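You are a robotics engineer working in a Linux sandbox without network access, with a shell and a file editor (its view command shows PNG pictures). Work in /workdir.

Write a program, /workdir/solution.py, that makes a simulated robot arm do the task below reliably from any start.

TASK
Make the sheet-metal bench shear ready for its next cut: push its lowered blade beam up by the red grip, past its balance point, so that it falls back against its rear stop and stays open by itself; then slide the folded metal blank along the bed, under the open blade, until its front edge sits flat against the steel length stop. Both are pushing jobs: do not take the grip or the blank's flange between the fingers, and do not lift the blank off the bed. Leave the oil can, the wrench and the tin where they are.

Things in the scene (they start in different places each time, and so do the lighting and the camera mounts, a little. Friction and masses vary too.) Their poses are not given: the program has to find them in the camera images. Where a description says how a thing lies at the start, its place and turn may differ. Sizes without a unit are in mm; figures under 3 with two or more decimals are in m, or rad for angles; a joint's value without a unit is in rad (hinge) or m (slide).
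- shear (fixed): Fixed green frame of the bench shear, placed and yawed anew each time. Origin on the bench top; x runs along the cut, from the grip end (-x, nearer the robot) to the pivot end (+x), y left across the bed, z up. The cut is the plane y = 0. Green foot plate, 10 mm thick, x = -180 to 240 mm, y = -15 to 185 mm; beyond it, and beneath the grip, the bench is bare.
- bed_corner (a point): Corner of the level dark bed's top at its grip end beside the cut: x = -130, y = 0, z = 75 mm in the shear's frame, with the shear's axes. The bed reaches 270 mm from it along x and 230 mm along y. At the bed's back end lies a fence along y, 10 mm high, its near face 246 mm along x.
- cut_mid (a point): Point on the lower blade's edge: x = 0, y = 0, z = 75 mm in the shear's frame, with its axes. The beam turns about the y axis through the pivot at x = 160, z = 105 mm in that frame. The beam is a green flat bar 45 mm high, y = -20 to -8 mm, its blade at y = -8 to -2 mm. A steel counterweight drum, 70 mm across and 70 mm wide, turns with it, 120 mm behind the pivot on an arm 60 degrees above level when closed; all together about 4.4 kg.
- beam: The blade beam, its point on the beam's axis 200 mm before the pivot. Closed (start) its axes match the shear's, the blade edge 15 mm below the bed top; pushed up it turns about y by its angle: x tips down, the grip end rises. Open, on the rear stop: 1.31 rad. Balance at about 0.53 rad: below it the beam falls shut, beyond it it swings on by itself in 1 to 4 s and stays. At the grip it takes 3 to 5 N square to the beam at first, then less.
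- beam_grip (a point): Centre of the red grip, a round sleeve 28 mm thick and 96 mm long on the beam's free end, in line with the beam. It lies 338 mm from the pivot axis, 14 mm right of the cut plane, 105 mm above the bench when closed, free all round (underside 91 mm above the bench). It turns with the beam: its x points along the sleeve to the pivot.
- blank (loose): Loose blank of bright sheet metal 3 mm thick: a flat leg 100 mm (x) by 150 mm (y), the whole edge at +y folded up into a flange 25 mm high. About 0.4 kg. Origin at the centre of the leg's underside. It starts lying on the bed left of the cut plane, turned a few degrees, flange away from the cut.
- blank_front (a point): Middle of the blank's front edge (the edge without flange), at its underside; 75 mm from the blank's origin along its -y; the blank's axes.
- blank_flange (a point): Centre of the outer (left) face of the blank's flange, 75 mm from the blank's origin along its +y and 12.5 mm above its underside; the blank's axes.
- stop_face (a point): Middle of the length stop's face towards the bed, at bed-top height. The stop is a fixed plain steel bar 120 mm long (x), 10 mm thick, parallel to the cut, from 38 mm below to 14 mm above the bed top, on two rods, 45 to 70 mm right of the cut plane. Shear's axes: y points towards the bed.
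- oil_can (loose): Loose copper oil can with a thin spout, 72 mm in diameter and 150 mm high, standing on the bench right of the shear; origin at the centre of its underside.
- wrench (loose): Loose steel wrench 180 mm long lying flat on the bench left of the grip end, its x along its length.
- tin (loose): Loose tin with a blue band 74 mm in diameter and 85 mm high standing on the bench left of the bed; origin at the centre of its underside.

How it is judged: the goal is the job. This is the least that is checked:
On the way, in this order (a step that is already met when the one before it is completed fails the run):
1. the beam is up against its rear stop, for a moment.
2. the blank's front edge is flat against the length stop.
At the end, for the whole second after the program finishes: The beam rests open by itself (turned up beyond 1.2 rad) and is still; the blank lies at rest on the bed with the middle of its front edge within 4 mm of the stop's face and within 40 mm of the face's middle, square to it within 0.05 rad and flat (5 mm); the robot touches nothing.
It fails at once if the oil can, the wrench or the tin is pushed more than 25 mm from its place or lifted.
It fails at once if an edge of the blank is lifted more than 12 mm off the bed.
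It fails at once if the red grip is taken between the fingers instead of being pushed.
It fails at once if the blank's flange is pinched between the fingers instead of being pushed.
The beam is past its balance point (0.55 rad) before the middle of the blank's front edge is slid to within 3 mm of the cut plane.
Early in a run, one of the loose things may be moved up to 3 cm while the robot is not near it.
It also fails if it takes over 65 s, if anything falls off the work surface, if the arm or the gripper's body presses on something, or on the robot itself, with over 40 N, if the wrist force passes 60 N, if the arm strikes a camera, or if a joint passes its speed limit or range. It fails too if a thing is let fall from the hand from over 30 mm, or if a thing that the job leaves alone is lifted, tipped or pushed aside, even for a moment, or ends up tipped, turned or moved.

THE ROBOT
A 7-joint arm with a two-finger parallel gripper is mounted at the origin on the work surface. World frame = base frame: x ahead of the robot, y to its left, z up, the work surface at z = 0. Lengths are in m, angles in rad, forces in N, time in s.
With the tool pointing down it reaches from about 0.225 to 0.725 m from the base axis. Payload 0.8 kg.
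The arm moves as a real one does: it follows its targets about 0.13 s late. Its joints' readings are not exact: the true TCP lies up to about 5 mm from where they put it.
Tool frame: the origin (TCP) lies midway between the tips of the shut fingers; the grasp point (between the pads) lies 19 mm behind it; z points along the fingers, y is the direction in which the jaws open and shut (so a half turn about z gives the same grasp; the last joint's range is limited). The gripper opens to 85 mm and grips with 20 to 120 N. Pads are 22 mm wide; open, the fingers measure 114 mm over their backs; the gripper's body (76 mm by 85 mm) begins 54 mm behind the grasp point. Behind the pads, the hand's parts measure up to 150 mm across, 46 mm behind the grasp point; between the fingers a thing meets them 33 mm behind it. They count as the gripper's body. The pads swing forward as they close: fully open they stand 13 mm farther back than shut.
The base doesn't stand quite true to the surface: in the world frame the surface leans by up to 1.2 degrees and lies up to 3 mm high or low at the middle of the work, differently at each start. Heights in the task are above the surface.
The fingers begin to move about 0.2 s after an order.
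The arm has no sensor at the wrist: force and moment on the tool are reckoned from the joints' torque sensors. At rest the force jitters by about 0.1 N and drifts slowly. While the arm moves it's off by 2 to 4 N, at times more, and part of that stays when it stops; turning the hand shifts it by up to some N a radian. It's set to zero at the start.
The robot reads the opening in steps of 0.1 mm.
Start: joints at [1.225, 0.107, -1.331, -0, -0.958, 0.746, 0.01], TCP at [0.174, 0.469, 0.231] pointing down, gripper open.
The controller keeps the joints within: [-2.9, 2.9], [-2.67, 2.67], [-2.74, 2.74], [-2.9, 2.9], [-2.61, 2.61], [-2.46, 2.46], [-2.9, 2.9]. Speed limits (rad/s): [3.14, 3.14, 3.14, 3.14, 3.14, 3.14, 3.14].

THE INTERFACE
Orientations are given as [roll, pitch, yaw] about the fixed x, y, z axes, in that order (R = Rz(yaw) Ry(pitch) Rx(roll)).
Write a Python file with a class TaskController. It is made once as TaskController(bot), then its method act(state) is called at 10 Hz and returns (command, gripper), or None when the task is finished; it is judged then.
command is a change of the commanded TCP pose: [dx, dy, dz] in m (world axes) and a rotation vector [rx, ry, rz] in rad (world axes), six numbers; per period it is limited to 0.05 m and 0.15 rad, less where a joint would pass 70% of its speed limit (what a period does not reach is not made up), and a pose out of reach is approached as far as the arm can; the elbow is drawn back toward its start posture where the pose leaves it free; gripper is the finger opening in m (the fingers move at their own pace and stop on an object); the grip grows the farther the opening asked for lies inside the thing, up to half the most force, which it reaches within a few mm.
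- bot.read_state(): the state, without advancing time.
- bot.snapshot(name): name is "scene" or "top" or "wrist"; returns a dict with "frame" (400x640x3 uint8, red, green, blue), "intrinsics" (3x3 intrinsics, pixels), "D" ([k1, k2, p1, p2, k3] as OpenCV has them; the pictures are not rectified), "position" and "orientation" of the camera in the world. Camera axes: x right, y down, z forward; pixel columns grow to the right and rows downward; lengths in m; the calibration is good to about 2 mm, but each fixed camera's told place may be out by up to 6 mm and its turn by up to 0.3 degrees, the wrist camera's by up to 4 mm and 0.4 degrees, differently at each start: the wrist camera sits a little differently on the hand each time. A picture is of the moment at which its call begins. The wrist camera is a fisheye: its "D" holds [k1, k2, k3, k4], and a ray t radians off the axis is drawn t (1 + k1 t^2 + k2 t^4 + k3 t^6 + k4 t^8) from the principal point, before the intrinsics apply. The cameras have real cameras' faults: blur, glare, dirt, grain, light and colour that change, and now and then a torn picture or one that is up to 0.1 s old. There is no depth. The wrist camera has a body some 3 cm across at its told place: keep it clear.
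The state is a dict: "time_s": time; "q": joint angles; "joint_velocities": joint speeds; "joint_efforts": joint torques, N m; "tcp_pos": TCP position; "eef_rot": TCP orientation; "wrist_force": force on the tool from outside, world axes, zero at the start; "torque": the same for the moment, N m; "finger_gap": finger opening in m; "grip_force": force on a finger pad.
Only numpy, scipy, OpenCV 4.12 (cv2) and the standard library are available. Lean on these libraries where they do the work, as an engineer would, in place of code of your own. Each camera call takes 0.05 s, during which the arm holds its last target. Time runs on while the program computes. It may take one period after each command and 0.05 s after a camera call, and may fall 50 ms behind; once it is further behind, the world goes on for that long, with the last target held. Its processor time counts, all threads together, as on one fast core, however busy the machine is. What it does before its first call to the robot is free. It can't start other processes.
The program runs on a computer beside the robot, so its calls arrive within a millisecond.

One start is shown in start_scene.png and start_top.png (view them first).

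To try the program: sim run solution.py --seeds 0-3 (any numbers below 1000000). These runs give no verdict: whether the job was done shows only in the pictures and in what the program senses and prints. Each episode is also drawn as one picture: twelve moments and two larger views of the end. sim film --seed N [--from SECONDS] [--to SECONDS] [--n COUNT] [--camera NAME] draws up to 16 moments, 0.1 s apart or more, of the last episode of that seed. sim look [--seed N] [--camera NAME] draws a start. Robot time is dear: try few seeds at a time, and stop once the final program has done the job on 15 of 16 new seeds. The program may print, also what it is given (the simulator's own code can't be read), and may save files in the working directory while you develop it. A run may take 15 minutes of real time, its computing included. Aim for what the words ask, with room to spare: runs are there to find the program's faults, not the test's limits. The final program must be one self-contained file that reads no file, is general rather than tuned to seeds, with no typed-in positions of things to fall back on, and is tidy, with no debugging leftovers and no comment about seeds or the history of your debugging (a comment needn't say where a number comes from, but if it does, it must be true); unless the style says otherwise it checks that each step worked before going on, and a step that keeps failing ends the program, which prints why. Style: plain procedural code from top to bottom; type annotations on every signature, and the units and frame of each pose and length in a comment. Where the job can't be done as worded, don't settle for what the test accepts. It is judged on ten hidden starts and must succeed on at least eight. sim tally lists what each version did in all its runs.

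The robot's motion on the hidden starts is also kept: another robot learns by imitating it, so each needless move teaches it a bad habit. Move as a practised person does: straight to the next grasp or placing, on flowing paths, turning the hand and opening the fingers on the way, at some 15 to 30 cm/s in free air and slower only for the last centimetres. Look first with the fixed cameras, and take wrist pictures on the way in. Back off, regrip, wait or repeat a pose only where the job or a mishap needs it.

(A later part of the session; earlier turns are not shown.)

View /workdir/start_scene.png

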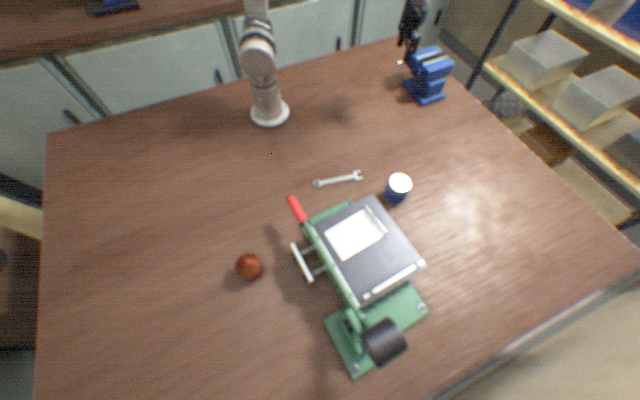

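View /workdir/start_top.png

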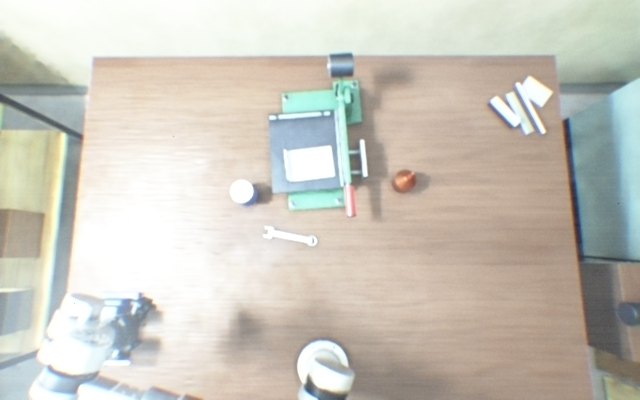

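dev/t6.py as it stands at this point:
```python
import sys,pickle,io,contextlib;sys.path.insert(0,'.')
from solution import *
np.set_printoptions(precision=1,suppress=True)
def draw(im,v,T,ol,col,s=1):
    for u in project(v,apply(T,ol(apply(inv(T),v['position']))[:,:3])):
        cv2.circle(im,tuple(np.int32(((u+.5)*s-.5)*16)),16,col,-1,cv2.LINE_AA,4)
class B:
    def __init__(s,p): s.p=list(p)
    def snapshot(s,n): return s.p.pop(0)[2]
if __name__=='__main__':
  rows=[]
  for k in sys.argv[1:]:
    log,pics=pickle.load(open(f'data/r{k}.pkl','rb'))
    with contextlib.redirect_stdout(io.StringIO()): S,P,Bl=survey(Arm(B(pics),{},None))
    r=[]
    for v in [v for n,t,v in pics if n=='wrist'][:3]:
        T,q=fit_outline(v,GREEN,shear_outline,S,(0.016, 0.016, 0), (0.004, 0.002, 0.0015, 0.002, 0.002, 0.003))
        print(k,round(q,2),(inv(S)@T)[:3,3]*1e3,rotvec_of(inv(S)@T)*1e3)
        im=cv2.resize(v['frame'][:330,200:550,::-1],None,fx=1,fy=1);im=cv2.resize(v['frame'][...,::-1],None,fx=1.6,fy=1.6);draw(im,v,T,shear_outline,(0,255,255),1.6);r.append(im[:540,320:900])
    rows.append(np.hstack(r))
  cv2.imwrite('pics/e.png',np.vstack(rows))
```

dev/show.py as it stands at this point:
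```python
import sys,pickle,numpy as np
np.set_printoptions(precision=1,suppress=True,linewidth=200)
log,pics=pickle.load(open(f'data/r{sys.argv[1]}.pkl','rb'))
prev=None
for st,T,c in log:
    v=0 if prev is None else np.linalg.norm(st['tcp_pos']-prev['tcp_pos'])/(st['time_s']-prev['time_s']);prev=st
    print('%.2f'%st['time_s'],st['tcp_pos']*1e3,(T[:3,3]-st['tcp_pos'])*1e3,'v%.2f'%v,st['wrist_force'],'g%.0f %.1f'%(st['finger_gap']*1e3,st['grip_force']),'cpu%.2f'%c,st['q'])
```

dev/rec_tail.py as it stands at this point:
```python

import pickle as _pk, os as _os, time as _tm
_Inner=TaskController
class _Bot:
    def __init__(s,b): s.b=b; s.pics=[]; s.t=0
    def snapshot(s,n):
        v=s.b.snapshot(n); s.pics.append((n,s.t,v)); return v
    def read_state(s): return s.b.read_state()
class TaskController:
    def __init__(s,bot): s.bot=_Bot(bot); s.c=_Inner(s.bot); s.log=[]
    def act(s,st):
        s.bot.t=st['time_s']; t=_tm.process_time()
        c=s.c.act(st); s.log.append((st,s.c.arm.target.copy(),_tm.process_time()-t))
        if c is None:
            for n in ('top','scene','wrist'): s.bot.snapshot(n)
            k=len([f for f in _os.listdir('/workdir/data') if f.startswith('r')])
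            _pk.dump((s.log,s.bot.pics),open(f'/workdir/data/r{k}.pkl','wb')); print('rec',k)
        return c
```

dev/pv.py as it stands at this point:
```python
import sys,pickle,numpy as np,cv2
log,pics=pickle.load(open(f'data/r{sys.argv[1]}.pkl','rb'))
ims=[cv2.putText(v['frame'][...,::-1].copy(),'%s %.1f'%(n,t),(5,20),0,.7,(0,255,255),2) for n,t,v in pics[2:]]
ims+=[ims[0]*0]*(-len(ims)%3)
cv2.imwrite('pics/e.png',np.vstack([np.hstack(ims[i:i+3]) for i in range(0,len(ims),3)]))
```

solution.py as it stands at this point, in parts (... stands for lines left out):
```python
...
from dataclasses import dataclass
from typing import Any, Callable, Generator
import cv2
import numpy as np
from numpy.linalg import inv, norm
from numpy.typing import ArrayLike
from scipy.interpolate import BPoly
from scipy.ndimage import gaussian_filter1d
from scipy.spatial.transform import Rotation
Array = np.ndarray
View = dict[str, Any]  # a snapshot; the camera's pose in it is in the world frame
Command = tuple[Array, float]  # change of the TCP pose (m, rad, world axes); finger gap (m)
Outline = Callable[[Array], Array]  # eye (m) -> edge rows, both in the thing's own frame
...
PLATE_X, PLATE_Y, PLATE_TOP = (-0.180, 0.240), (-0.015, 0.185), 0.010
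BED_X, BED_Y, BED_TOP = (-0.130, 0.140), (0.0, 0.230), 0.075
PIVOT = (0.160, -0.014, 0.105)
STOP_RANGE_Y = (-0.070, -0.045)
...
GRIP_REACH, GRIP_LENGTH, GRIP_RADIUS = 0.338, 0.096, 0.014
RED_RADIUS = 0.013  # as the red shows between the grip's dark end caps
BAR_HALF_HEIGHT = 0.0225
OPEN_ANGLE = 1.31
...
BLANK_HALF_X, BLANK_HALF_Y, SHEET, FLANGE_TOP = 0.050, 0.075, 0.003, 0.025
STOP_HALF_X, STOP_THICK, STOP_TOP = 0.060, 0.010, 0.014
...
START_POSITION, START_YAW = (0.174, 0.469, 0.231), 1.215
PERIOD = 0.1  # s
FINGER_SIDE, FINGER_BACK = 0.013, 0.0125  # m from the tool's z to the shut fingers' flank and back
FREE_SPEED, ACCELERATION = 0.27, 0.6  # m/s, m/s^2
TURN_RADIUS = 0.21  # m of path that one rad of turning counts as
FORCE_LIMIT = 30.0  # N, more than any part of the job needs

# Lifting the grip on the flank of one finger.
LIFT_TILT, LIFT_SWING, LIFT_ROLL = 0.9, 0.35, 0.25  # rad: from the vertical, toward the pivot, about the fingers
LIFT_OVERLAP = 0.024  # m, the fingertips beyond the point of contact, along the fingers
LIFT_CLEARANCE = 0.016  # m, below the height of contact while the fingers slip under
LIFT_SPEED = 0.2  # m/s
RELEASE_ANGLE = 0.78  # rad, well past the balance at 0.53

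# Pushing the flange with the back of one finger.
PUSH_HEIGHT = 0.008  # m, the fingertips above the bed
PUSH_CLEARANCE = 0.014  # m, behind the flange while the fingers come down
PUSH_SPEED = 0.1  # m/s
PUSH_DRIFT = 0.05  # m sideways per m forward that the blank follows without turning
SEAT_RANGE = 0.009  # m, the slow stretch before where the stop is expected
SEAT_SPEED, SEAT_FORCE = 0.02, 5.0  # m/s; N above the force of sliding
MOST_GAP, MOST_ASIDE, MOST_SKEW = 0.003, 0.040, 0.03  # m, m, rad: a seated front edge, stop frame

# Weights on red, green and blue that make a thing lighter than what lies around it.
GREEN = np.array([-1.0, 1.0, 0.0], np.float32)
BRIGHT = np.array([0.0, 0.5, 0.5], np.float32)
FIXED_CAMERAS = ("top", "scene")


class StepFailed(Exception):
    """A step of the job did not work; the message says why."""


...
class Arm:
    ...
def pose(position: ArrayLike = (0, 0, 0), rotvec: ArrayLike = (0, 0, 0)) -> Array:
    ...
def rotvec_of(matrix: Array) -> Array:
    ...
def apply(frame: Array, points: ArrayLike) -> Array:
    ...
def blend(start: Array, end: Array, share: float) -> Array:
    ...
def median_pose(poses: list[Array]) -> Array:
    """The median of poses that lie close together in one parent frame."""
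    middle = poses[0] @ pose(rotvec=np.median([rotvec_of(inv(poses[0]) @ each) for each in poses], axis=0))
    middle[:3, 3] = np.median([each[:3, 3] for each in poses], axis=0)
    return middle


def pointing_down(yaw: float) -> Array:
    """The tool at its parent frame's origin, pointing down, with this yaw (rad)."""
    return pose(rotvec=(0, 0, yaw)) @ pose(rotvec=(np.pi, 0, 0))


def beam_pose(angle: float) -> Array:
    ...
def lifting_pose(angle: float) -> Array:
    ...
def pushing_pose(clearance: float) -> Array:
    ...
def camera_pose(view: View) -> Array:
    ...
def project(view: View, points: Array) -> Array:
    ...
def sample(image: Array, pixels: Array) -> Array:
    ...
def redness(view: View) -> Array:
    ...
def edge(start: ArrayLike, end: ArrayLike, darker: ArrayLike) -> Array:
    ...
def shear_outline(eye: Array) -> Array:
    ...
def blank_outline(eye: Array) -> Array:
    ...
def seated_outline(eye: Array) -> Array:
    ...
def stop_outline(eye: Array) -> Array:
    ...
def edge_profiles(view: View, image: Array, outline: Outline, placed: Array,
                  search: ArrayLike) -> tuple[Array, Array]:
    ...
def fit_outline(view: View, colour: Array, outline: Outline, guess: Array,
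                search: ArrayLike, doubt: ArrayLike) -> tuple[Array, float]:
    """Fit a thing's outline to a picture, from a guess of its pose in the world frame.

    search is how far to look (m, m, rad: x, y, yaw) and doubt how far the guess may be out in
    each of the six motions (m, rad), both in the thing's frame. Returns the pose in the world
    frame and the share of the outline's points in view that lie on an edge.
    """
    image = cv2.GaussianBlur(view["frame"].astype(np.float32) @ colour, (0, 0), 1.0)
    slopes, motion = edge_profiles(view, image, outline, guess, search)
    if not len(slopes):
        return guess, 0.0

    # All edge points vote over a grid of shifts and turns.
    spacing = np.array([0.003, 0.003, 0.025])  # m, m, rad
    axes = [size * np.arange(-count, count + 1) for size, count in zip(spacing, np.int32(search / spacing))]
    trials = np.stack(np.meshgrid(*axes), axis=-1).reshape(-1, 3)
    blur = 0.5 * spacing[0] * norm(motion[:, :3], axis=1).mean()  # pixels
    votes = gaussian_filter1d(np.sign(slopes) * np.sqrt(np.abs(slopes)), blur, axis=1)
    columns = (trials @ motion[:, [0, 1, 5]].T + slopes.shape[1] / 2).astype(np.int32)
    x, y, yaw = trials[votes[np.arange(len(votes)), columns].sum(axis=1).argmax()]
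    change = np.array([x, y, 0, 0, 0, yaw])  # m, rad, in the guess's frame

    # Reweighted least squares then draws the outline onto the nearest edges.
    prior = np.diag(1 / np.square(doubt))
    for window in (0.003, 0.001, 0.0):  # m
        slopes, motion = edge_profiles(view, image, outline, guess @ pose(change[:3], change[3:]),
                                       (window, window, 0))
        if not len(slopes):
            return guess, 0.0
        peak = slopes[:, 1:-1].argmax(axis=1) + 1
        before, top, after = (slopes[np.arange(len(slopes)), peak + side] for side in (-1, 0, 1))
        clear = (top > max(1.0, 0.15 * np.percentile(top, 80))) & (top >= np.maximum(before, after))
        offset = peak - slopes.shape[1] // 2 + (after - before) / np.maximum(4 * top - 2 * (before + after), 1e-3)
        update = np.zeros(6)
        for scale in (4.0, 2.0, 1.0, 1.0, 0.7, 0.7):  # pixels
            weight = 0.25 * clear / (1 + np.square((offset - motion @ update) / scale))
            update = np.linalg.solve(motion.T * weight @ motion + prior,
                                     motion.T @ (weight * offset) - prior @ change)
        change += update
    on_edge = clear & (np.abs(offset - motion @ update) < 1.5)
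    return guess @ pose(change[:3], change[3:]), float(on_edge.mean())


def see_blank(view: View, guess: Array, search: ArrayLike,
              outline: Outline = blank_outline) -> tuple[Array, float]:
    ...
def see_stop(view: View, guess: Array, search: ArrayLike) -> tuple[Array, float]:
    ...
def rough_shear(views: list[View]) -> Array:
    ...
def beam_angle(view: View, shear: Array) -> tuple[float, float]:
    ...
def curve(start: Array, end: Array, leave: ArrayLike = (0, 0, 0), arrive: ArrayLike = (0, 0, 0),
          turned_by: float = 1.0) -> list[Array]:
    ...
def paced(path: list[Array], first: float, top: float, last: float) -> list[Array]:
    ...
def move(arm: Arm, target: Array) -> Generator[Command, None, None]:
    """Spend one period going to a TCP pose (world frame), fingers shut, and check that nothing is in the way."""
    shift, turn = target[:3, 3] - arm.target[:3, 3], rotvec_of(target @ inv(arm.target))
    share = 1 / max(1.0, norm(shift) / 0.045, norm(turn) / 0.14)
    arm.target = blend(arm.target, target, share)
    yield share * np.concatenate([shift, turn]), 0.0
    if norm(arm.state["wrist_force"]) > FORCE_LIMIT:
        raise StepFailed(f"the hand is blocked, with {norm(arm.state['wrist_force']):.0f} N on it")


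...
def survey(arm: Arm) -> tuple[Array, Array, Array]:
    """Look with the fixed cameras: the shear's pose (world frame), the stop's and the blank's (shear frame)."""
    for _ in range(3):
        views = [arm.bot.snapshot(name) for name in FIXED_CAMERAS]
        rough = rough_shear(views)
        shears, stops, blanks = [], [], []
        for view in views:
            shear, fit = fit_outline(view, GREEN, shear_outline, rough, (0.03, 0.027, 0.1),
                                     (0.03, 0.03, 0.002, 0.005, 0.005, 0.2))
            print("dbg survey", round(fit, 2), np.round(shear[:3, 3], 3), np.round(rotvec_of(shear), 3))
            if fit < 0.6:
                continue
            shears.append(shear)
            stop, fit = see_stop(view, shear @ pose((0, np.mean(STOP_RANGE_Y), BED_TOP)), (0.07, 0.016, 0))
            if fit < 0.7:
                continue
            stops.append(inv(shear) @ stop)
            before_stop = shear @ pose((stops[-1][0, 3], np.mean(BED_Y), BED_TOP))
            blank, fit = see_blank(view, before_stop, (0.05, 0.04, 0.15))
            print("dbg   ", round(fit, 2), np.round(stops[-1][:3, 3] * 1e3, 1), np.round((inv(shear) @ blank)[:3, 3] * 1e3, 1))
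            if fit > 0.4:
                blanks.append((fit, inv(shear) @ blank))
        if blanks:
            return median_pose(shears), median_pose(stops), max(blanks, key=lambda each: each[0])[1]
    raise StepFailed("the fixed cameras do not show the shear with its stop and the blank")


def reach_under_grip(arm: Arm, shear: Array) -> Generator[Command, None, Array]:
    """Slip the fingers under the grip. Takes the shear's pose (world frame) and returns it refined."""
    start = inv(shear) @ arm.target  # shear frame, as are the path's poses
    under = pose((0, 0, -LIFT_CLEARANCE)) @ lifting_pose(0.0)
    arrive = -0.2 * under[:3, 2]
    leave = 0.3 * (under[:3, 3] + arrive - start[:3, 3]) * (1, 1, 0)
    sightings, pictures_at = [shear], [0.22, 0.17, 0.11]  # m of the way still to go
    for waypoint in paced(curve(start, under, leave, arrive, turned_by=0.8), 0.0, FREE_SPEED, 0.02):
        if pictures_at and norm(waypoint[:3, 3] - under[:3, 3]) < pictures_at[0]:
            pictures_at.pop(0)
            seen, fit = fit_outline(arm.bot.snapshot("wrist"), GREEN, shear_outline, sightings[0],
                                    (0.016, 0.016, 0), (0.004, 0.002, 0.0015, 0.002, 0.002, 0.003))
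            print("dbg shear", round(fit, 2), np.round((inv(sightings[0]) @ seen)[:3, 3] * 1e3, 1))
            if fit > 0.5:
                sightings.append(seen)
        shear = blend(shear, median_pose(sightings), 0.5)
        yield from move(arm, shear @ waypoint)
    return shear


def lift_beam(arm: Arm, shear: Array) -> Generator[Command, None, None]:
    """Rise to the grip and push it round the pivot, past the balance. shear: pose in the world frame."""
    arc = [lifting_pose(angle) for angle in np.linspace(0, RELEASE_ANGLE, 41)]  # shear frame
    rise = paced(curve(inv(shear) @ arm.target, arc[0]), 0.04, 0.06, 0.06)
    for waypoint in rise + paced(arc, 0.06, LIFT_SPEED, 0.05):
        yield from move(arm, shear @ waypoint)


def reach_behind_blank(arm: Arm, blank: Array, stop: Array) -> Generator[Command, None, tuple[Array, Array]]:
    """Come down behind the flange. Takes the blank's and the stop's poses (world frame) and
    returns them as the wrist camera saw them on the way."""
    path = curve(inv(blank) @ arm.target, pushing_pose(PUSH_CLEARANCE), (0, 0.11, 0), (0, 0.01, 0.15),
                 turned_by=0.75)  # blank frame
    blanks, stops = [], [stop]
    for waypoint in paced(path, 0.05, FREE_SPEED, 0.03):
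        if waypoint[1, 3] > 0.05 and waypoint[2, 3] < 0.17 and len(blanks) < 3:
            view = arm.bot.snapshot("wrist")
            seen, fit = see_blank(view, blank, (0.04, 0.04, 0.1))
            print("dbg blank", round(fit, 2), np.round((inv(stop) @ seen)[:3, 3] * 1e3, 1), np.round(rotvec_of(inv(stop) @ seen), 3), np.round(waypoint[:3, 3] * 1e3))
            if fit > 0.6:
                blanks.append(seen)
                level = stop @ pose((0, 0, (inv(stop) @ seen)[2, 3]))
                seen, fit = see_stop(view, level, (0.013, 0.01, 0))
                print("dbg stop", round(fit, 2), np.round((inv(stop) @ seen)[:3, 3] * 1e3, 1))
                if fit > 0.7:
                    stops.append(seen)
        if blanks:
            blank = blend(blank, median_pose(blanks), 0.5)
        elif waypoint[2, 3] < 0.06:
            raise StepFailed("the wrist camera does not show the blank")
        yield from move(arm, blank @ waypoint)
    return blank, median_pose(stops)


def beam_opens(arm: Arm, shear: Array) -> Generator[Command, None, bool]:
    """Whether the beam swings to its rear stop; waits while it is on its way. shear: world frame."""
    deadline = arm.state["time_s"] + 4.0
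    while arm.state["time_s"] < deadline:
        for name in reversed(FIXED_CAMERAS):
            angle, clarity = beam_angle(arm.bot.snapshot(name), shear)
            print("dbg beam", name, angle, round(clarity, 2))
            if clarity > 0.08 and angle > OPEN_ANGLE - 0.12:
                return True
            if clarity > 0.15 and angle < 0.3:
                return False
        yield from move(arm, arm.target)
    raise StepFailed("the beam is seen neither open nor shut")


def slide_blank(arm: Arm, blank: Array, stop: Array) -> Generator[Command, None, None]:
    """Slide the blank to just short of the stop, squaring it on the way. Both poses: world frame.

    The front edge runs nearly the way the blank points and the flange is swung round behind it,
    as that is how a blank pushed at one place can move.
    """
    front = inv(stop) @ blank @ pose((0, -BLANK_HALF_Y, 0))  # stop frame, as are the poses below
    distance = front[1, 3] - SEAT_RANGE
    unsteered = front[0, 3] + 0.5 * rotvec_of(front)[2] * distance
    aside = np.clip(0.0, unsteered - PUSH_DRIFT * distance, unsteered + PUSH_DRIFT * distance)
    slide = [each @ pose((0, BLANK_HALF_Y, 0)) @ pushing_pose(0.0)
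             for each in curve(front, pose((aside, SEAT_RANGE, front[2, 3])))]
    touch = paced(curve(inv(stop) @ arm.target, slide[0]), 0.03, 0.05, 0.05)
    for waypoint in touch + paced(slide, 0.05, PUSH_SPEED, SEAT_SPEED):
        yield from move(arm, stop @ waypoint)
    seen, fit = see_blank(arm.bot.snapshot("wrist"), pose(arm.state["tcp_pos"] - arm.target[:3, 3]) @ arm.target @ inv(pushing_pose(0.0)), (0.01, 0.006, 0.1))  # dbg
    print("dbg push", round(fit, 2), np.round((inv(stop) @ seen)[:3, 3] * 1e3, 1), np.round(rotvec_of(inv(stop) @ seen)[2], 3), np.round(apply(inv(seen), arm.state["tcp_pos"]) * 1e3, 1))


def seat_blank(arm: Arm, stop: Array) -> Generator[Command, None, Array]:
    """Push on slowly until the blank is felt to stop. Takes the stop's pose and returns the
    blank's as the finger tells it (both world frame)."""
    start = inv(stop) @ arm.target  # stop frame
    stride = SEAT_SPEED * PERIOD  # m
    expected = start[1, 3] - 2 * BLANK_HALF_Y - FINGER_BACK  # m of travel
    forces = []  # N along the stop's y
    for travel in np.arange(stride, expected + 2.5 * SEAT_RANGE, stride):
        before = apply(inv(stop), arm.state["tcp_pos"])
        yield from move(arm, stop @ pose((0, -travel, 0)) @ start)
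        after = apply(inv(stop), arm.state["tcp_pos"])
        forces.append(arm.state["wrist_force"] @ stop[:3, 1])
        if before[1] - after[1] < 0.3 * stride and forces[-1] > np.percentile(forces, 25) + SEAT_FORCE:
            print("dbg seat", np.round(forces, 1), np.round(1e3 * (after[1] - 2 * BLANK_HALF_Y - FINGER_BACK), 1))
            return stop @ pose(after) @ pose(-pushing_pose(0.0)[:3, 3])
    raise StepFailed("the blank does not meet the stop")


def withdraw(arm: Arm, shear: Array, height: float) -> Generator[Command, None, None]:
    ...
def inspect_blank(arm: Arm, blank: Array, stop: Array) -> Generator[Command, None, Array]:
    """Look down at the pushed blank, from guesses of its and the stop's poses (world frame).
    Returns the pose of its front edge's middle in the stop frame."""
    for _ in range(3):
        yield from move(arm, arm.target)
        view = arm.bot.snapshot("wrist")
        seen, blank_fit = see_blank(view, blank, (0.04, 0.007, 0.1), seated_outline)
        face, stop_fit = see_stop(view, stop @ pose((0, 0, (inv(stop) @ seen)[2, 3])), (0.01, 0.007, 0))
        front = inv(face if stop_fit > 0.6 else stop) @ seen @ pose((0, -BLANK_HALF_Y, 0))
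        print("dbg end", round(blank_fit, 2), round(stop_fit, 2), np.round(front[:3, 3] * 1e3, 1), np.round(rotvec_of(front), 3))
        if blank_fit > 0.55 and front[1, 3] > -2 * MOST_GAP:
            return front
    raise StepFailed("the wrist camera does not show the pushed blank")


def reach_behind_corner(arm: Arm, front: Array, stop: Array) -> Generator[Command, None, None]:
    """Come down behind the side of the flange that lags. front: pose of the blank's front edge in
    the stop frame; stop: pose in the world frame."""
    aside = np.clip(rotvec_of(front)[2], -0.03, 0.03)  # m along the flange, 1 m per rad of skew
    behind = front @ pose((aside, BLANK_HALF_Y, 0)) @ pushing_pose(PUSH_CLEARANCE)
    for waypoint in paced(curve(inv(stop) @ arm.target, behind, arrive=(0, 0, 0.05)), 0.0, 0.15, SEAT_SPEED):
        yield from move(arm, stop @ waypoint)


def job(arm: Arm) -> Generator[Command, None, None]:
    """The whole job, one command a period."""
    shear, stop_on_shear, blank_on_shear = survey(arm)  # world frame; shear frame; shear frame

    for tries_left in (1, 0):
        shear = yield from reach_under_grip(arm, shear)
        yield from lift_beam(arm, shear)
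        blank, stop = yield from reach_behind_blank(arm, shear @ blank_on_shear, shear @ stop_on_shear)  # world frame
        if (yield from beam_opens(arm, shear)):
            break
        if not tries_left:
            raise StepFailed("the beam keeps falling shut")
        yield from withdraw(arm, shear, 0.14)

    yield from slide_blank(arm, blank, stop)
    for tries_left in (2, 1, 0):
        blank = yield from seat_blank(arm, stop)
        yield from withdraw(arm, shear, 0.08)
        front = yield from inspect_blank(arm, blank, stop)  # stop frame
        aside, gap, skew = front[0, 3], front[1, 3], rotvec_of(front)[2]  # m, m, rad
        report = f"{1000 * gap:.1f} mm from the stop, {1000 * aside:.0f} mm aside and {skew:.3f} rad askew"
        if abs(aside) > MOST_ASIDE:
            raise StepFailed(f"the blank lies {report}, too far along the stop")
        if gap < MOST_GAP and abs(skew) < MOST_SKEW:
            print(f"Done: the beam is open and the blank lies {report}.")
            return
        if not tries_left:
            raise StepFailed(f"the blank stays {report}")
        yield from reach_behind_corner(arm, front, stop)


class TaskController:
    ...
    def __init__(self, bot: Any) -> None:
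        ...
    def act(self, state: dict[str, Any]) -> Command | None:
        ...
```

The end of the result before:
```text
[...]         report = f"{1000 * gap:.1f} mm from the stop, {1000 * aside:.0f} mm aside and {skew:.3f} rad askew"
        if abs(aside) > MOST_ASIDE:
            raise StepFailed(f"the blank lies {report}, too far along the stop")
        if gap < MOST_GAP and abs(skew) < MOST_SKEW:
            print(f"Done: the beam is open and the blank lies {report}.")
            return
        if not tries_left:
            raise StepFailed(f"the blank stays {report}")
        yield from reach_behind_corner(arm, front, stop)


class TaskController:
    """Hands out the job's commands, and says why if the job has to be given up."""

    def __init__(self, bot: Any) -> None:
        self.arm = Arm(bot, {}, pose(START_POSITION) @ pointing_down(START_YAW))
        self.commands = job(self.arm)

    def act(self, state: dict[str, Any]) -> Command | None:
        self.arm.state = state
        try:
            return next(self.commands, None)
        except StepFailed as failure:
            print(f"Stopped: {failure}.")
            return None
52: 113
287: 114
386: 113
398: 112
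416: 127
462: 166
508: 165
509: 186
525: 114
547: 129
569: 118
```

```bash
cd /workdir; python3 - <<'E'
s=open('solution.py').read()
s=''.join(l for l in s.splitlines(True) if 'dbg' not in l)
def between(a,b,new):
    global s
    i=s.index(a); j=s.index(b,i); s=s[:i]+new+s[j:]
def rep(a,b):
    global s
    assert a in s,a
    s=s.replace(a,b)
between("def reach_behind_blank","def slide_blank",'''def reach_behind_blank(arm: Arm, blank: Array, stop: Array) -> Generator[Command, None, tuple[Array, Array]]:
    """Come down behind the flange. Takes the blank's and the stop's poses (world frame) and
    returns them as the wrist camera saw them on the way, for the blank may have been moved."""
    path = curve(inv(blank) @ arm.target, pushing_pose(PUSH_CLEARANCE), (0, 0.11, 0), (0, 0.01, 0.15),
                 turned_by=0.75)  # blank frame
    blanks, stops = [blank], [stop]
    for waypoint in paced(path, 0.05, FREE_SPEED, 0.03):
        if waypoint[1, 3] > 0.05 and 0.04 < waypoint[2, 3] < 0.17 and len(blanks) < 4:
            view = arm.bot.snapshot("wrist")
            seen, fit = see_blank(view, blank, (0.04, 0.04, 0.1))
            if fit > 0.6:
                blanks.append(seen)
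                seen, fit = see_stop(view, level_with(stop, seen), (0.013, 0.01, 0))
                if fit > 0.7:
                    stops.append(seen)
        # An odd number of sightings outvotes a late picture; the fixed cameras' only breaks a tie.
        blank = blend(blank, median_pose(blanks if len(blanks) % 2 else blanks[1:]), 0.5)
        yield from move(arm, blank @ waypoint)
    return blank, median_pose(stops)


def beam_opens(arm: Arm, shear: Array) -> Generator[Command, None, bool]:
    """Whether the beam is seen at its rear stop, given time to swing. shear: pose in the world frame."""
    deadline = arm.state["time_s"] + SWING_TIME
    while arm.state["time_s"] < deadline:
        for name in FIXED_CAMERAS:
            angle, clarity = beam_angle(arm.bot.snapshot(name), shear)
            if angle > OPEN_ANGLE - 0.12 and clarity > 0.05:
                return True
        yield from move(arm, arm.target)
    return False


''')
rep('FIXED_CAMERAS = ("top", "scene")','FIXED_CAMERAS = ("scene", "top")')
rep("stop @ pose((0, 0, (inv(stop) @ seen)[2, 3]))","level_with(stop, seen)")
rep('''def pointing_down(''','''def level_with(frame: Array, other: Array) -> Array:
    """A pose shifted along its own z to the height of another's origin, both in one parent frame."""
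    return frame @ pose((0, 0, (inv(frame) @ other)[2, 3]))


def pointing_down(''')
rep("well past the balance at 0.53\n","well past the balance at 0.53\nSWING_TIME = 3.0  # s, the longest wait for the beam once the hand is behind the blank\n")
rep("SEAT_RANGE = 0.009 ","PUSH_ASIDE = 0.025  # m, how far from the stop's middle the blank is aimed at most, stop frame\nSEAT_RANGE = 0.009 ")
rep("""unsteered + PUSH_DRIFT * distance)
""","""unsteered + PUSH_DRIFT * distance)
    aside = np.clip(aside, -PUSH_ASIDE, PUSH_ASIDE)
""")
rep("LIFT_TILT, LIFT_SWING, LIFT_ROLL = 0.9, 0.35, 0.25  # rad: from the vertical, toward the pivot, about the fingers",
"""LIFT_TILT = 0.9  # rad, the fingers from the vertical, about the shear's x
LIFT_SWING = 0.35  # rad toward the pivot, about the tool's x: keeps the hand clear of the bed
LIFT_ROLL = 0.25  # rad about the tool's z: one finger bears the grip""")
rep('''    """Look with the fixed cameras: the shear's pose (world frame), the stop's and the blank's (shear frame)."""''','''    """Look with the fixed cameras. Returns the shear's pose in the world frame, and the stop's
    and the blank's in the shear frame."""''')
rep('''    """Spend one period going to a TCP pose (world frame), fingers shut, and check that nothing is in the way."""''','''    """Spend one period going to a TCP pose (world frame) with the fingers shut, minding the force."""''')
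rep("norm(turn) / 0.14)","norm(turn) / 0.14)  # m and rad a period at most")
rep("""        blank, stop = yield from reach_behind_blank(arm, shear @ blank_on_shear, shear @ stop_on_shear)  # world frame
""","""        blank, stop = shear @ blank_on_shear, shear @ stop_on_shear  # world frame
        blank, stop = yield from reach_behind_blank(arm, blank, stop)
""")
rep("""        offset = peak - slopes.shape[1] // 2 + (after - before) / np.maximum(4 * top - 2 * (before + after), 1e-3)
""","""        fraction = 0.5 * (after - before) / np.maximum(2 * top - before - after, 1e-3)
        offset = peak + fraction - slopes.shape[1] // 2  # pixels
""")
rep("    arrive = -0.2 * under[:3, 2]\n","    arrive = -0.2 * under[:3, 2]  # m, back along the fingers\n")
rep("    distance = front[1, 3] - SEAT_RANGE\n","    distance = front[1, 3] - SEAT_RANGE  # m along y\n")
rep("rotvec_of(front)[2] * distance\n","rotvec_of(front)[2] * distance  # m along x, as is aside\n")
rep("    pose(-pushing_pose(0.0)[:3, 3])" if False else "return stop @ pose(after) @ pose(-pushing_pose(0.0)[:3, 3])","return stop @ pose(after - pushing_pose(0.0)[:3, 3])")
rep('before = apply(inv(stop), arm.state["tcp_pos"])','before = apply(inv(stop), arm.state["tcp_pos"])  # m, stop frame')
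rep("behind = front @ pose((aside, BLANK_HALF_Y, 0)) @ pushing_pose(PUSH_CLEARANCE)","behind = front @ pose((aside, BLANK_HALF_Y, 0)) @ pushing_pose(PUSH_CLEARANCE)  # stop frame")
rep("np.mean(BED_Y), BED_TOP))\n","np.mean(BED_Y), BED_TOP))  # world frame\n")
open('solution.py','w').write(s)
E
cat > dev/t8.py <<'E'
import sys;sys.path.insert(0,'dev')
from t6 import *
for k in range(7):
    log,pics=pickle.load(open(f'data/r{k}.pkl','rb'))
    S,P,Bl=survey(Arm(B(pics),{},None))
    print(k,[(n,round(t,1),np.round(beam_angle(v,S),2).tolist()) for n,t,v in pics[2:] if n!='wrist'])
E
python3 dev/t8.py; awk 'length>110{print FNR": "length}' solution.py
(cat solution.py; echo; echo "PUSH_ASIDE=0.0"; cat dev/rec_tail.py) > dev/rec_drift.py; sim run dev/rec_drift.py --seeds 5
```

```text
0 [('top', 0.0, [0.04, 0.32]), ('top', 7.0, [1.28, 0.24]), ('scene', 7.0, [1.38, 0.33]), ('top', 10.2, [1.28, 0.22]), ('scene', 10.2, [1.38, 0.32]), ('top', 10.2, [1.28, 0.23]), ('scene', 10.2, [1.38, 0.32])]
1 [('scene', 7.4, [1.32, 0.44]), ('top', 10.6, [1.28, 0.2]), ('scene', 10.6, [1.32, 0.43])]
2 [('scene', 7.6, [1.34, 0.44]), ('top', 10.5, [1.3, 0.28]), ('scene', 10.5, [1.34, 0.44])]
3 [('scene', 7.0, [1.3, 0.09]), ('top', 10.2, [1.3, 0.11]), ('scene', 10.2, [1.32, 0.12])]
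4 [('scene', 7.2, [1.32, 0.38]), ('top', 10.3, [1.28, 0.12]), ('scene', 10.3, [1.32, 0.36])]
5 [('scene', 6.8, [1.36, 0.22]), ('top', 9.7, [1.3, 0.11]), ('scene', 9.7, [1.36, 0.15])]
6 [('scene', 6.7, [0.02, 0.24]), ('scene', 14.1, [1.38, 0.34]), ('top', 20.1, [1.3, 0.21]), ('scene', 20.1, [1.38, 0.34])]
seed 5: ran (17.5 s, 0.05 s of it while the program computed)
  peaks (forces smoothed over 0.04 s; joint_speed as a share of its limit): {'wrist_N': 8.12, 'joint_speed': 0.33}
  printed:
    Done: the beam is open and the blank lies -1.4 mm from the stop, -8 mm aside and -0.010 rad askew.
    rec 7
seed 5 drawn, picture: /workdir/pics/film_17_5.png
1 run
```

```bash
cd /workdir; python3 dev/show.py 7 | awk '$1>7' | cut -c1-100; python3 - <<'E'
import pickle,cv2,numpy as np
log,pics=pickle.load(open('data/r7.pkl','rb'))
W=[cv2.putText(v['frame'][...,::-1].copy(),'%.1f'%t,(5,20),0,.7,(0,255,255),2) for n,t,v in pics if n=='wrist' and t>8]
cv2.imwrite('pics/e.png',np.hstack(W[:3]))
E
```

View /workdir/pics/e.png

```text
7.05 [586.4 171.7 101.7] [  2.1   1.9 -20.7] v0.18 [ 2.2 -1.5  0.2] g0 0.0 cpu0.00 [ 0.3  0.5 -1.1 -
7.15 [587.4 172.2  90.3] [ 0.5 -3.  -9.3] v0.11 [ 2.1 -2.2 -0.1] g0 0.0 cpu0.06 [ 0.3  0.5 -1.2 -0. 
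7.30 [587.6 172.9  81.8] [-0.3 -8.4 -0.8] v0.06 [ 1.6 -1.9 -0.6] g0 0.0 cpu0.00 [ 0.3  0.5 -1.2  0. 
7.40 [588.  170.2  81.1] [ -1.3 -10.5  -0.1] v0.03 [ 2.4 -1.3 -0.5] g0 0.0 cpu0.00 [ 0.3  0.5 -1.2  
7.50 [587.5 164.9  81. ] [ -0.5 -13.1  -0. ] v0.05 [ 3.1  0.2 -0.2] g0 0.0 cpu0.00 [ 0.3  0.5 -1.2  
7.60 [587.4 160.   81.4] [ -0.  -18.3  -0.4] v0.05 [ 2.1  0.1 -1. ] g0 0.0 cpu0.00 [ 0.3  0.5 -1.2  
7.70 [587.6 153.5  81.5] [  0.1 -21.8  -0.5] v0.07 [ 2.  -0.  -1.2] g-0 0.5 cpu0.00 [ 0.3  0.5 -1.2 
7.80 [588.1 143.2  81.3] [  0.  -21.6  -0.4] v0.10 [ 1.6  0.4 -0.6] g-0 0.2 cpu0.00 [ 0.2  0.5 -1.2 
7.90 [588.2 132.8  81.3] [  0.4 -21.3  -0.3] v0.10 [ 1.7  0.3 -0.2] g-0 0.3 cpu0.00 [ 0.2  0.5 -1.2 
8.00 [588.5 122.8  81.3] [  0.4 -21.3  -0.3] v0.10 [ 3.1  0.5 -1.7] g-0 0.3 cpu0.00 [ 0.2  0.5 -1.2 
8.10 [588.9 112.8  81.4] [  0.5 -21.3  -0.4] v0.10 [ 2.   1.7 -0.5] g-0 0.3 cpu0.00 [ 0.2  0.5 -1.2 
8.20 [589.2 102.8  81.3] [  0.5 -21.4  -0.4] v0.10 [ 1.9  0.2 -0.7] g-0 0.3 cpu0.00 [ 0.2  0.5 -1.2 
8.30 [589.5  92.8  81.3] [  0.5 -21.1  -0.4] v0.10 [ 2.8  0.3 -0.8] g-0 0.3 cpu0.00 [ 0.2  0.5 -1.2 
8.40 [589.9  82.8  81.3] [  0.4 -16.2  -0.4] v0.10 [ 3.7  0.7 -1. ] g-0 0.2 cpu0.00 [ 0.1  0.5 -1.2 
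8.50 [590.2  73.2  81.3] [-0.1 -8.6 -0.4] v0.10 [ 3.3  0.1 -0.1] g-0 0.2 cpu0.00 [ 0.1  0.5 -1.2  0.
8.60 [590.3  67.2  81.3] [-0.3 -4.6 -0.3] v0.06 [ 2.7  0.2 -0.2] g-0 0.2 cpu0.00 [ 0.1  0.5 -1.2  0.
8.70 [590.   65.1  81.2] [-0.1 -4.4 -0.3] v0.02 [3.2 0.2 0.2] g-0 0.3 cpu0.00 [ 0.1  0.5 -1.2  0.  -
8.80 [589.6  63.2  81.2] [ 0.  -4.5 -0.3] v0.02 [2.3 0.2 0.2] g-0 0.3 cpu0.00 [ 0.1  0.5 -1.2  0.  -
8.90 [589.5  61.6  81.2] [ 0.1 -4.9 -0.3] v0.02 [ 2.3  1.1 -0.1] g-0 0.9 cpu0.00 [ 0.1  0.5 -1.2  0.
9.00 [589.5  61.3  81.2] [-0.1 -6.6 -0.3] v0.00 [ 2.2  3.5 -0.5] g-0 2.0 cpu0.00 [ 0.1  0.5 -1.3  0.
9.10 [589.6  60.9  81.3] [0.3 1.  0.5] v0.00 [1.9 7.  0.3] g-0 3.5 cpu0.01 [ 0.1  0.5 -1.3  0.  -0.8
9.20 [589.8  60.7  81.7] [ 0.8 10.9  8.9] v0.00 [2.6 7.9 0.9] g-0 3.9 cpu0.00 [ 0.1  0.5 -1.3  0.  -
9.30 [589.2  61.3  82. ] [ 1.7 13.6 28.3] v0.01 [2.9 0.6 0.1] g-0 0.7 cpu0.00 [ 0.1  0.5 -1.3  0.  -
9.40 [588.5  66.1  87.9] [ 2.3  8.8 44.3] v0.08 [ 3.3 -1.8 -2.6] g0 0.0 cpu0.00 [ 0.1  0.5 -1.2 -0. 
9.50 [589.9  72.2 106.4] [ 0.9  2.4 41.8] v0.19 [ 2.4 -1.4 -2.3] g0 0.0 cpu0.00 [ 0.1  0.5 -1.2 -0. 
9.60 [592.8  72.9 130.2] [-1.9  1.7 27.1] v0.24 [ 2.5 -1.8  0.3] g0 0.0 cpu0.00 [ 0.1  0.4 -1.2 -0. 
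9.70 [593.2  73.2 147.7] [-2.3  1.4 13.2] v0.18 [ 2.9 -0.7 -0.4] g0 0.0 cpu0.00 [ 0.1  0.4 -1.2 -0. 
9.80 [592.   73.3 156.6] [-1.2  1.3  4.3] v0.09 [ 3.  -0.7 -0.6] g0 0.0 cpu0.00 [ 0.1  0.4 -1.1 -0. 
9.90 [591.3  73.6 160.1] [-2.1  1.6 -1.2] v0.04 [ 2.2 -0.9 -0.8] g0 0.0 cpu0.06 [ 0.1  0.4 -1.1 -0. 
10.05 [590.5  74.  160.2] [-6.2  3.2 -8.2] v0.01 [ 3.3 -1.6 -1.6] g0 0.0 cpu0.00 [ 0.1  0.4 -1.1  0.
10.15 [590.3  74.7 160. ] [-12.7   5.1 -20.3] v0.01 [ 4.2 -2.  -1. ] g0 0.0 cpu0.00 [ 0.1  0.4 -1.1 
10.25 [586.4  76.6 154.2] [-14.5   5.4 -28.1] v0.07 [ 2.6 -1.9  0.5] g0 0.0 cpu0.00 [ 0.1  0.4 -1.2 
10.35 [579.9  79.  143.1] [-12.1   4.6 -31.4] v0.13 [ 2.4 -1.2  1.4] g0 0.0 cpu0.00 [ 0.1  0.4 -1.2 
10.45 [573.1  81.3 129.8] [ -7.7   3.4 -32.6] v0.15 [ 1.9 -0.   0.8] g0 0.0 cpu0.00 [ 0.1  0.4 -1.2 
10.55 [568.7  83.  115.6] [ -4.2   1.9 -29.3] v0.15 [ 2.8 -2.2  0.8] g0 0.0 cpu0.00 [ 0.2  0.4 -1.3 
10.65 [565.9  84.1 102.2] [ -1.4   0.9 -21. ] v0.14 [ 2.  -1.7  0.9] g0 0.0 cpu0.00 [ 0.2  0.4 -1.3 
10.75 [565.1  84.7  90.9] [-0.9 -1.7 -9.6] v0.11 [ 2.3 -1.9  1.3] g0 0.0 cpu0.00 [ 0.2  0.4 -1.3  0.
10.85 [563.9  84.5  83.5] [ 0.2 -3.5 -2.3] v0.07 [ 2.2 -0.9  1.8] g0 0.0 cpu0.00 [ 0.2  0.4 -1.3  0.
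10.95 [564.3  83.9  82.4] [-0.3 -4.8 -1.1] v0.01 [ 2.6 -1.1  1.4] g0 0.0 cpu0.00 [ 0.2  0.4 -1.3  0.
11.05 [565.1  81.7  82. ] [-1.2 -4.7 -0.8] v0.02 [ 3.3 -1.2  1.2] g0 0.0 cpu0.00 [ 0.2  0.4 -1.3  0.
11.15 [563.9  79.3  80.7] [-0.2 -4.3  0.6] v0.03 [ 2.8 -0.8 -0.7] g0 0.0 cpu0.00 [ 0.1  0.4 -1.3  0.
11.25 [564.1  77.2  81.2] [-0.6 -4.1  0.1] v0.02 [ 3.5 -1.2  0.2] g0 0.0 cpu0.00 [ 0.1  0.4 -1.3  0.
11.35 [564.1  75.1  81.5] [-0.7 -4.1 -0.3] v0.02 [ 3.7 -0.4 -1.3] g0 0.0 cpu0.00 [ 0.1  0.4 -1.3  0.
11.45 [563.9  73.1  81.5] [-0.6 -4.  -0.3] v0.02 [ 3.2 -0.1 -0.4] g0 0.0 cpu0.00 [ 0.1  0.4 -1.3  0.
11.55 [563.8  71.1  81.5] [-0.7 -4.  -0.3] v0.02 [ 3.3 -0.2 -0.3] g0 0.0 cpu0.00 [ 0.1  0.4 -1.3  0.
11.65 [563.7  69.1  81.6] [-0.7 -4.  -0.4] v0.02 [2.9 0.2 0.1] g0 0.0 cpu0.00 [ 0.1  0.4 -1.3  0.  -
11.75 [563.6  67.9  81.6] [-0.7 -4.9 -0.3] v0.01 [1.6 1.6 0. ] g-0 0.8 cpu0.00 [ 0.1  0.4 -1.3  0.  
11.85 [563.1  67.6  81.6] [-0.4 -6.5 -0.4] v0.01 [1.1 4.  0.2] g-0 1.9 cpu0.00 [ 0.1  0.4 -1.4  0.  
11.95 [562.8  67.2  81.7] [0.4 1.  0.5] v0.01 [ 0.9  6.7 -0.2] g-0 3.1 cpu0.01 [ 0.1  0.4 -1.4  0.  
12.05 [562.5  66.9  81.8] [ 1.5 11.1  9.2] v0.00 [0.9 7.2 0.8] g-0 3.4 cpu0.00 [ 0.1  0.4 -1.4  0.  
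12.15 [562.1  67.3  81.9] [ 2.  13.9 28.8] v0.01 [ 2.6 -1.  -1.3] g-0 0.2 cpu0.00 [ 0.1  0.4 -1.4  0
12.25 [561.8  73.2  88.8] [ 2.3  8.1 43.8] v0.09 [ 2.4 -2.9 -1.5] g0 0.0 cpu0.00 [ 0.1  0.4 -1.3  0.
12.35 [563.1  79.  106.7] [ 1.1  2.1 41.8] v0.19 [ 1.8 -0.5 -2.2] g0 0.0 cpu0.00 [ 0.1  0.4 -1.3  0.
12.45 [565.8  79.9 130.1] [-1.6  1.1 27.6] v0.24 [ 3.4 -1.9 -1.7] g0 0.0 cpu0.00 [ 0.1  0.4 -1.3 -0.
12.55 [566.4  80.2 147.7] [-2.2  0.8 13.6] v0.18 [ 1.4 -1.8 -0.2] g0 0.0 cpu0.00 [ 0.1  0.3 -1.3 -0.
12.65 [565.3  80.  156.8] [-1.2  1.   4.5] v0.09 [ 2.8 -2.3  0.2] g0 0.0 cpu0.00 [ 0.1  0.3 -1.2 -0.
12.75 [564.6  80.  160.4] [-0.7  1.3 -1.7] v0.04 [ 1.9 -1.4 -0.7] g0 0.0 cpu0.05 [ 0.1  0.3 -1.2 -0.
12.90 [563.9  80.1 160.6] [-0.8  1.9 -9.9] v0.00 [ 2.1 -1.2 -0.5] g0 0.0 cpu0.00 [ 0.2  0.3 -1.2 -0.
13.00 [564.4  80.7 160.3] [ -2.4   2.2 -22.5] v0.01 [ 2.4 -1.7  0.3] g0 0.0 cpu0.00 [ 0.2  0.3 -1.2 
13.10 [564.3  81.5 153.8] [ -3.    2.1 -30.1] v0.07 [ 2.1 -1.7  0.6] g0 0.0 cpu0.00 [ 0.2  0.3 -1.2 
13.20 [562.8  82.4 141.1] [ -2.    1.7 -31.5] v0.13 [ 3.8 -1.   0.7] g0 0.0 cpu0.00 [ 0.2  0.3 -1.3 
13.30 [561.2  83.2 126.1] [ -0.7   1.2 -30.4] v0.15 [ 3.2 -1.5  1. ] g0 0.0 cpu0.00 [ 0.2  0.4 -1.3 
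13.40 [560.7  83.7 111.8] [ -0.4   0.8 -25.9] v0.14 [ 1.6 -1.6  1.1] g0 0.0 cpu0.00 [ 0.2  0.4 -1.3 
13.50 [560.3  84.   98.1] [  0.1   0.5 -16.9] v0.14 [ 2.2 -1.3  0.1] g0 0.0 cpu0.00 [ 0.2  0.4 -1.3 
13.60 [559.6  84.   87.4] [ 0.6 -1.5 -6.2] v0.11 [ 3.1 -0.9  0.7] g0 0.0 cpu0.00 [ 0.2  0.4 -1.3  0.
13.70 [559.9  84.   82.4] [ 0.2 -3.5 -1.1] v0.05 [ 2.6 -1.6 -0. ] g0 0.0 cpu0.00 [ 0.2  0.4 -1.4  0.
13.80 [560.3  83.4  81.8] [-0.4 -4.9 -0.6] v0.01 [ 2.8 -0.9  0.1] g0 0.0 cpu0.00 [ 0.2  0.4 -1.4  0.
13.90 [560.6  81.1  81.3] [-0.8 -4.6  0. ] v0.02 [ 3.2 -1.3  0.5] g0 0.0 cpu0.00 [ 0.2  0.4 -1.4  0.
14.00 [560.   78.9  80.7] [-0.4 -4.4  0.5] v0.02 [ 2.8 -0.9  2. ] g0 0.0 cpu0.00 [ 0.1  0.4 -1.4  0.
14.10 [560.4  76.7  81.3] [-0.9 -4.2 -0.1] v0.02 [ 2.2 -0.5  0.5] g0 0.0 cpu0.00 [ 0.1  0.4 -1.4  0.
14.20 [560.4  74.6  81.6] [-1.  -4.1 -0.3] v0.02 [ 2.5 -0.7  0.2] g0 0.0 cpu0.00 [ 0.1  0.4 -1.4  0.
14.30 [560.3  72.6  81.6] [-1.1 -4.1 -0.3] v0.02 [ 3.2 -0.6 -0.9] g0 0.0 cpu0.00 [ 0.1  0.4 -1.4  0.
14.40 [559.9  70.5  81.6] [-0.8 -4.  -0.3] v0.02 [ 2.5 -0.4 -0.4] g0 0.0 cpu0.00 [ 0.1  0.4 -1.4  0.
14.50 [559.6  68.5  81.6] [-0.7 -4.  -0.3] v0.02 [ 2.3 -0.7 -0.5] g0 0.0 cpu0.00 [ 0.1  0.4 -1.4  0.
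14.60 [559.3  67.7  81.6] [-0.5 -5.2 -0.3] v0.01 [ 1.7  1.9 -0.8] g-0 0.8 cpu0.00 [ 0.1  0.4 -1.4  0
14.70 [558.7  67.1  81.6] [-0.  -6.5 -0.3] v0.01 [ 1.4  3.  -0.2] g-0 1.9 cpu0.00 [ 0.1  0.4 -1.4  0
14.80 [558.1  66.1  81.6] [ 0.4 -7.6 -0.3] v0.01 [0.5 4.9 1.1] g-0 2.7 cpu0.00 [ 0.1  0.4 -1.4  0.  
14.90 [557.8  63.3  81.5] [ 0.5 -6.7 -0.3] v0.03 [0.9 3.2 1.2] g-0 1.6 cpu0.00 [ 0.1  0.4 -1.4  0.  
15.00 [558.5  58.5  81.4] [-0.3 -3.9 -0.2] v0.05 [ 1.1 -0.6  0.6] g-0 0.4 cpu0.00 [ 0.1  0.4 -1.4  0
15.10 [558.7  57.2  81.5] [-0.6 -4.7 -0.2] v0.01 [1.1 2.7 0.1] g-0 1.4 cpu0.00 [ 0.1  0.4 -1.4  0.  
15.20 [558.7  56.9  81.6] [-0.1  2.9  0.6] v0.00 [0.7 6.2 0.3] g-0 3.2 cpu0.01 [ 0.1  0.4 -1.4  0.  
15.30 [558.8  56.8  81.9] [ 0.5 12.7  9.1] v0.00 [0.6 6.6 0.5] g-0 3.6 cpu0.00 [ 0.1  0.4 -1.4  0.  
15.40 [558.3  57.5  82.1] [ 1.2 15.3 28.5] v0.01 [ 2.8 -1.2 -1.5] g-0 0.2 cpu0.00 [ 0.1  0.4 -1.4  0
15.50 [556.7  63.9  88.5] [ 2.8  8.9 44.1] v0.09 [ 2.2 -2.8 -1.9] g0 0.0 cpu0.00 [ 0.1  0.4 -1.4 -0.
15.60 [558.3  69.7 106.8] [ 1.2  2.9 41.7] v0.19 [ 2.1 -0.6 -2.2] g0 0.0 cpu0.00 [ 0.1  0.4 -1.3 -0.
15.70 [561.3  70.8 130.3] [-1.8  1.7 27.3] v0.24 [ 1.5 -2.9 -1.1] g0 0.0 cpu0.00 [ 0.1  0.3 -1.3 -0.
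15.80 [561.7  71.3 147.7] [-2.2  1.2 13.5] v0.17 [ 3.  -0.6 -0.9] g0 0.0 cpu0.00 [ 0.1  0.3 -1.3 -0.
15.90 [560.6  71.4 156.7] [-1.1  1.   4.5] v0.09 [ 1.3 -1.5 -0.9] g0 0.0 cpu0.00 [ 0.1  0.3 -1.3 -0.
16.00 [559.9  71.6 160.3] [-0.4  0.9  0.9] v0.04 [ 2.  -2.3 -0.5] g0 0.0 cpu0.04 [ 0.1  0.3 -1.3  0.
```

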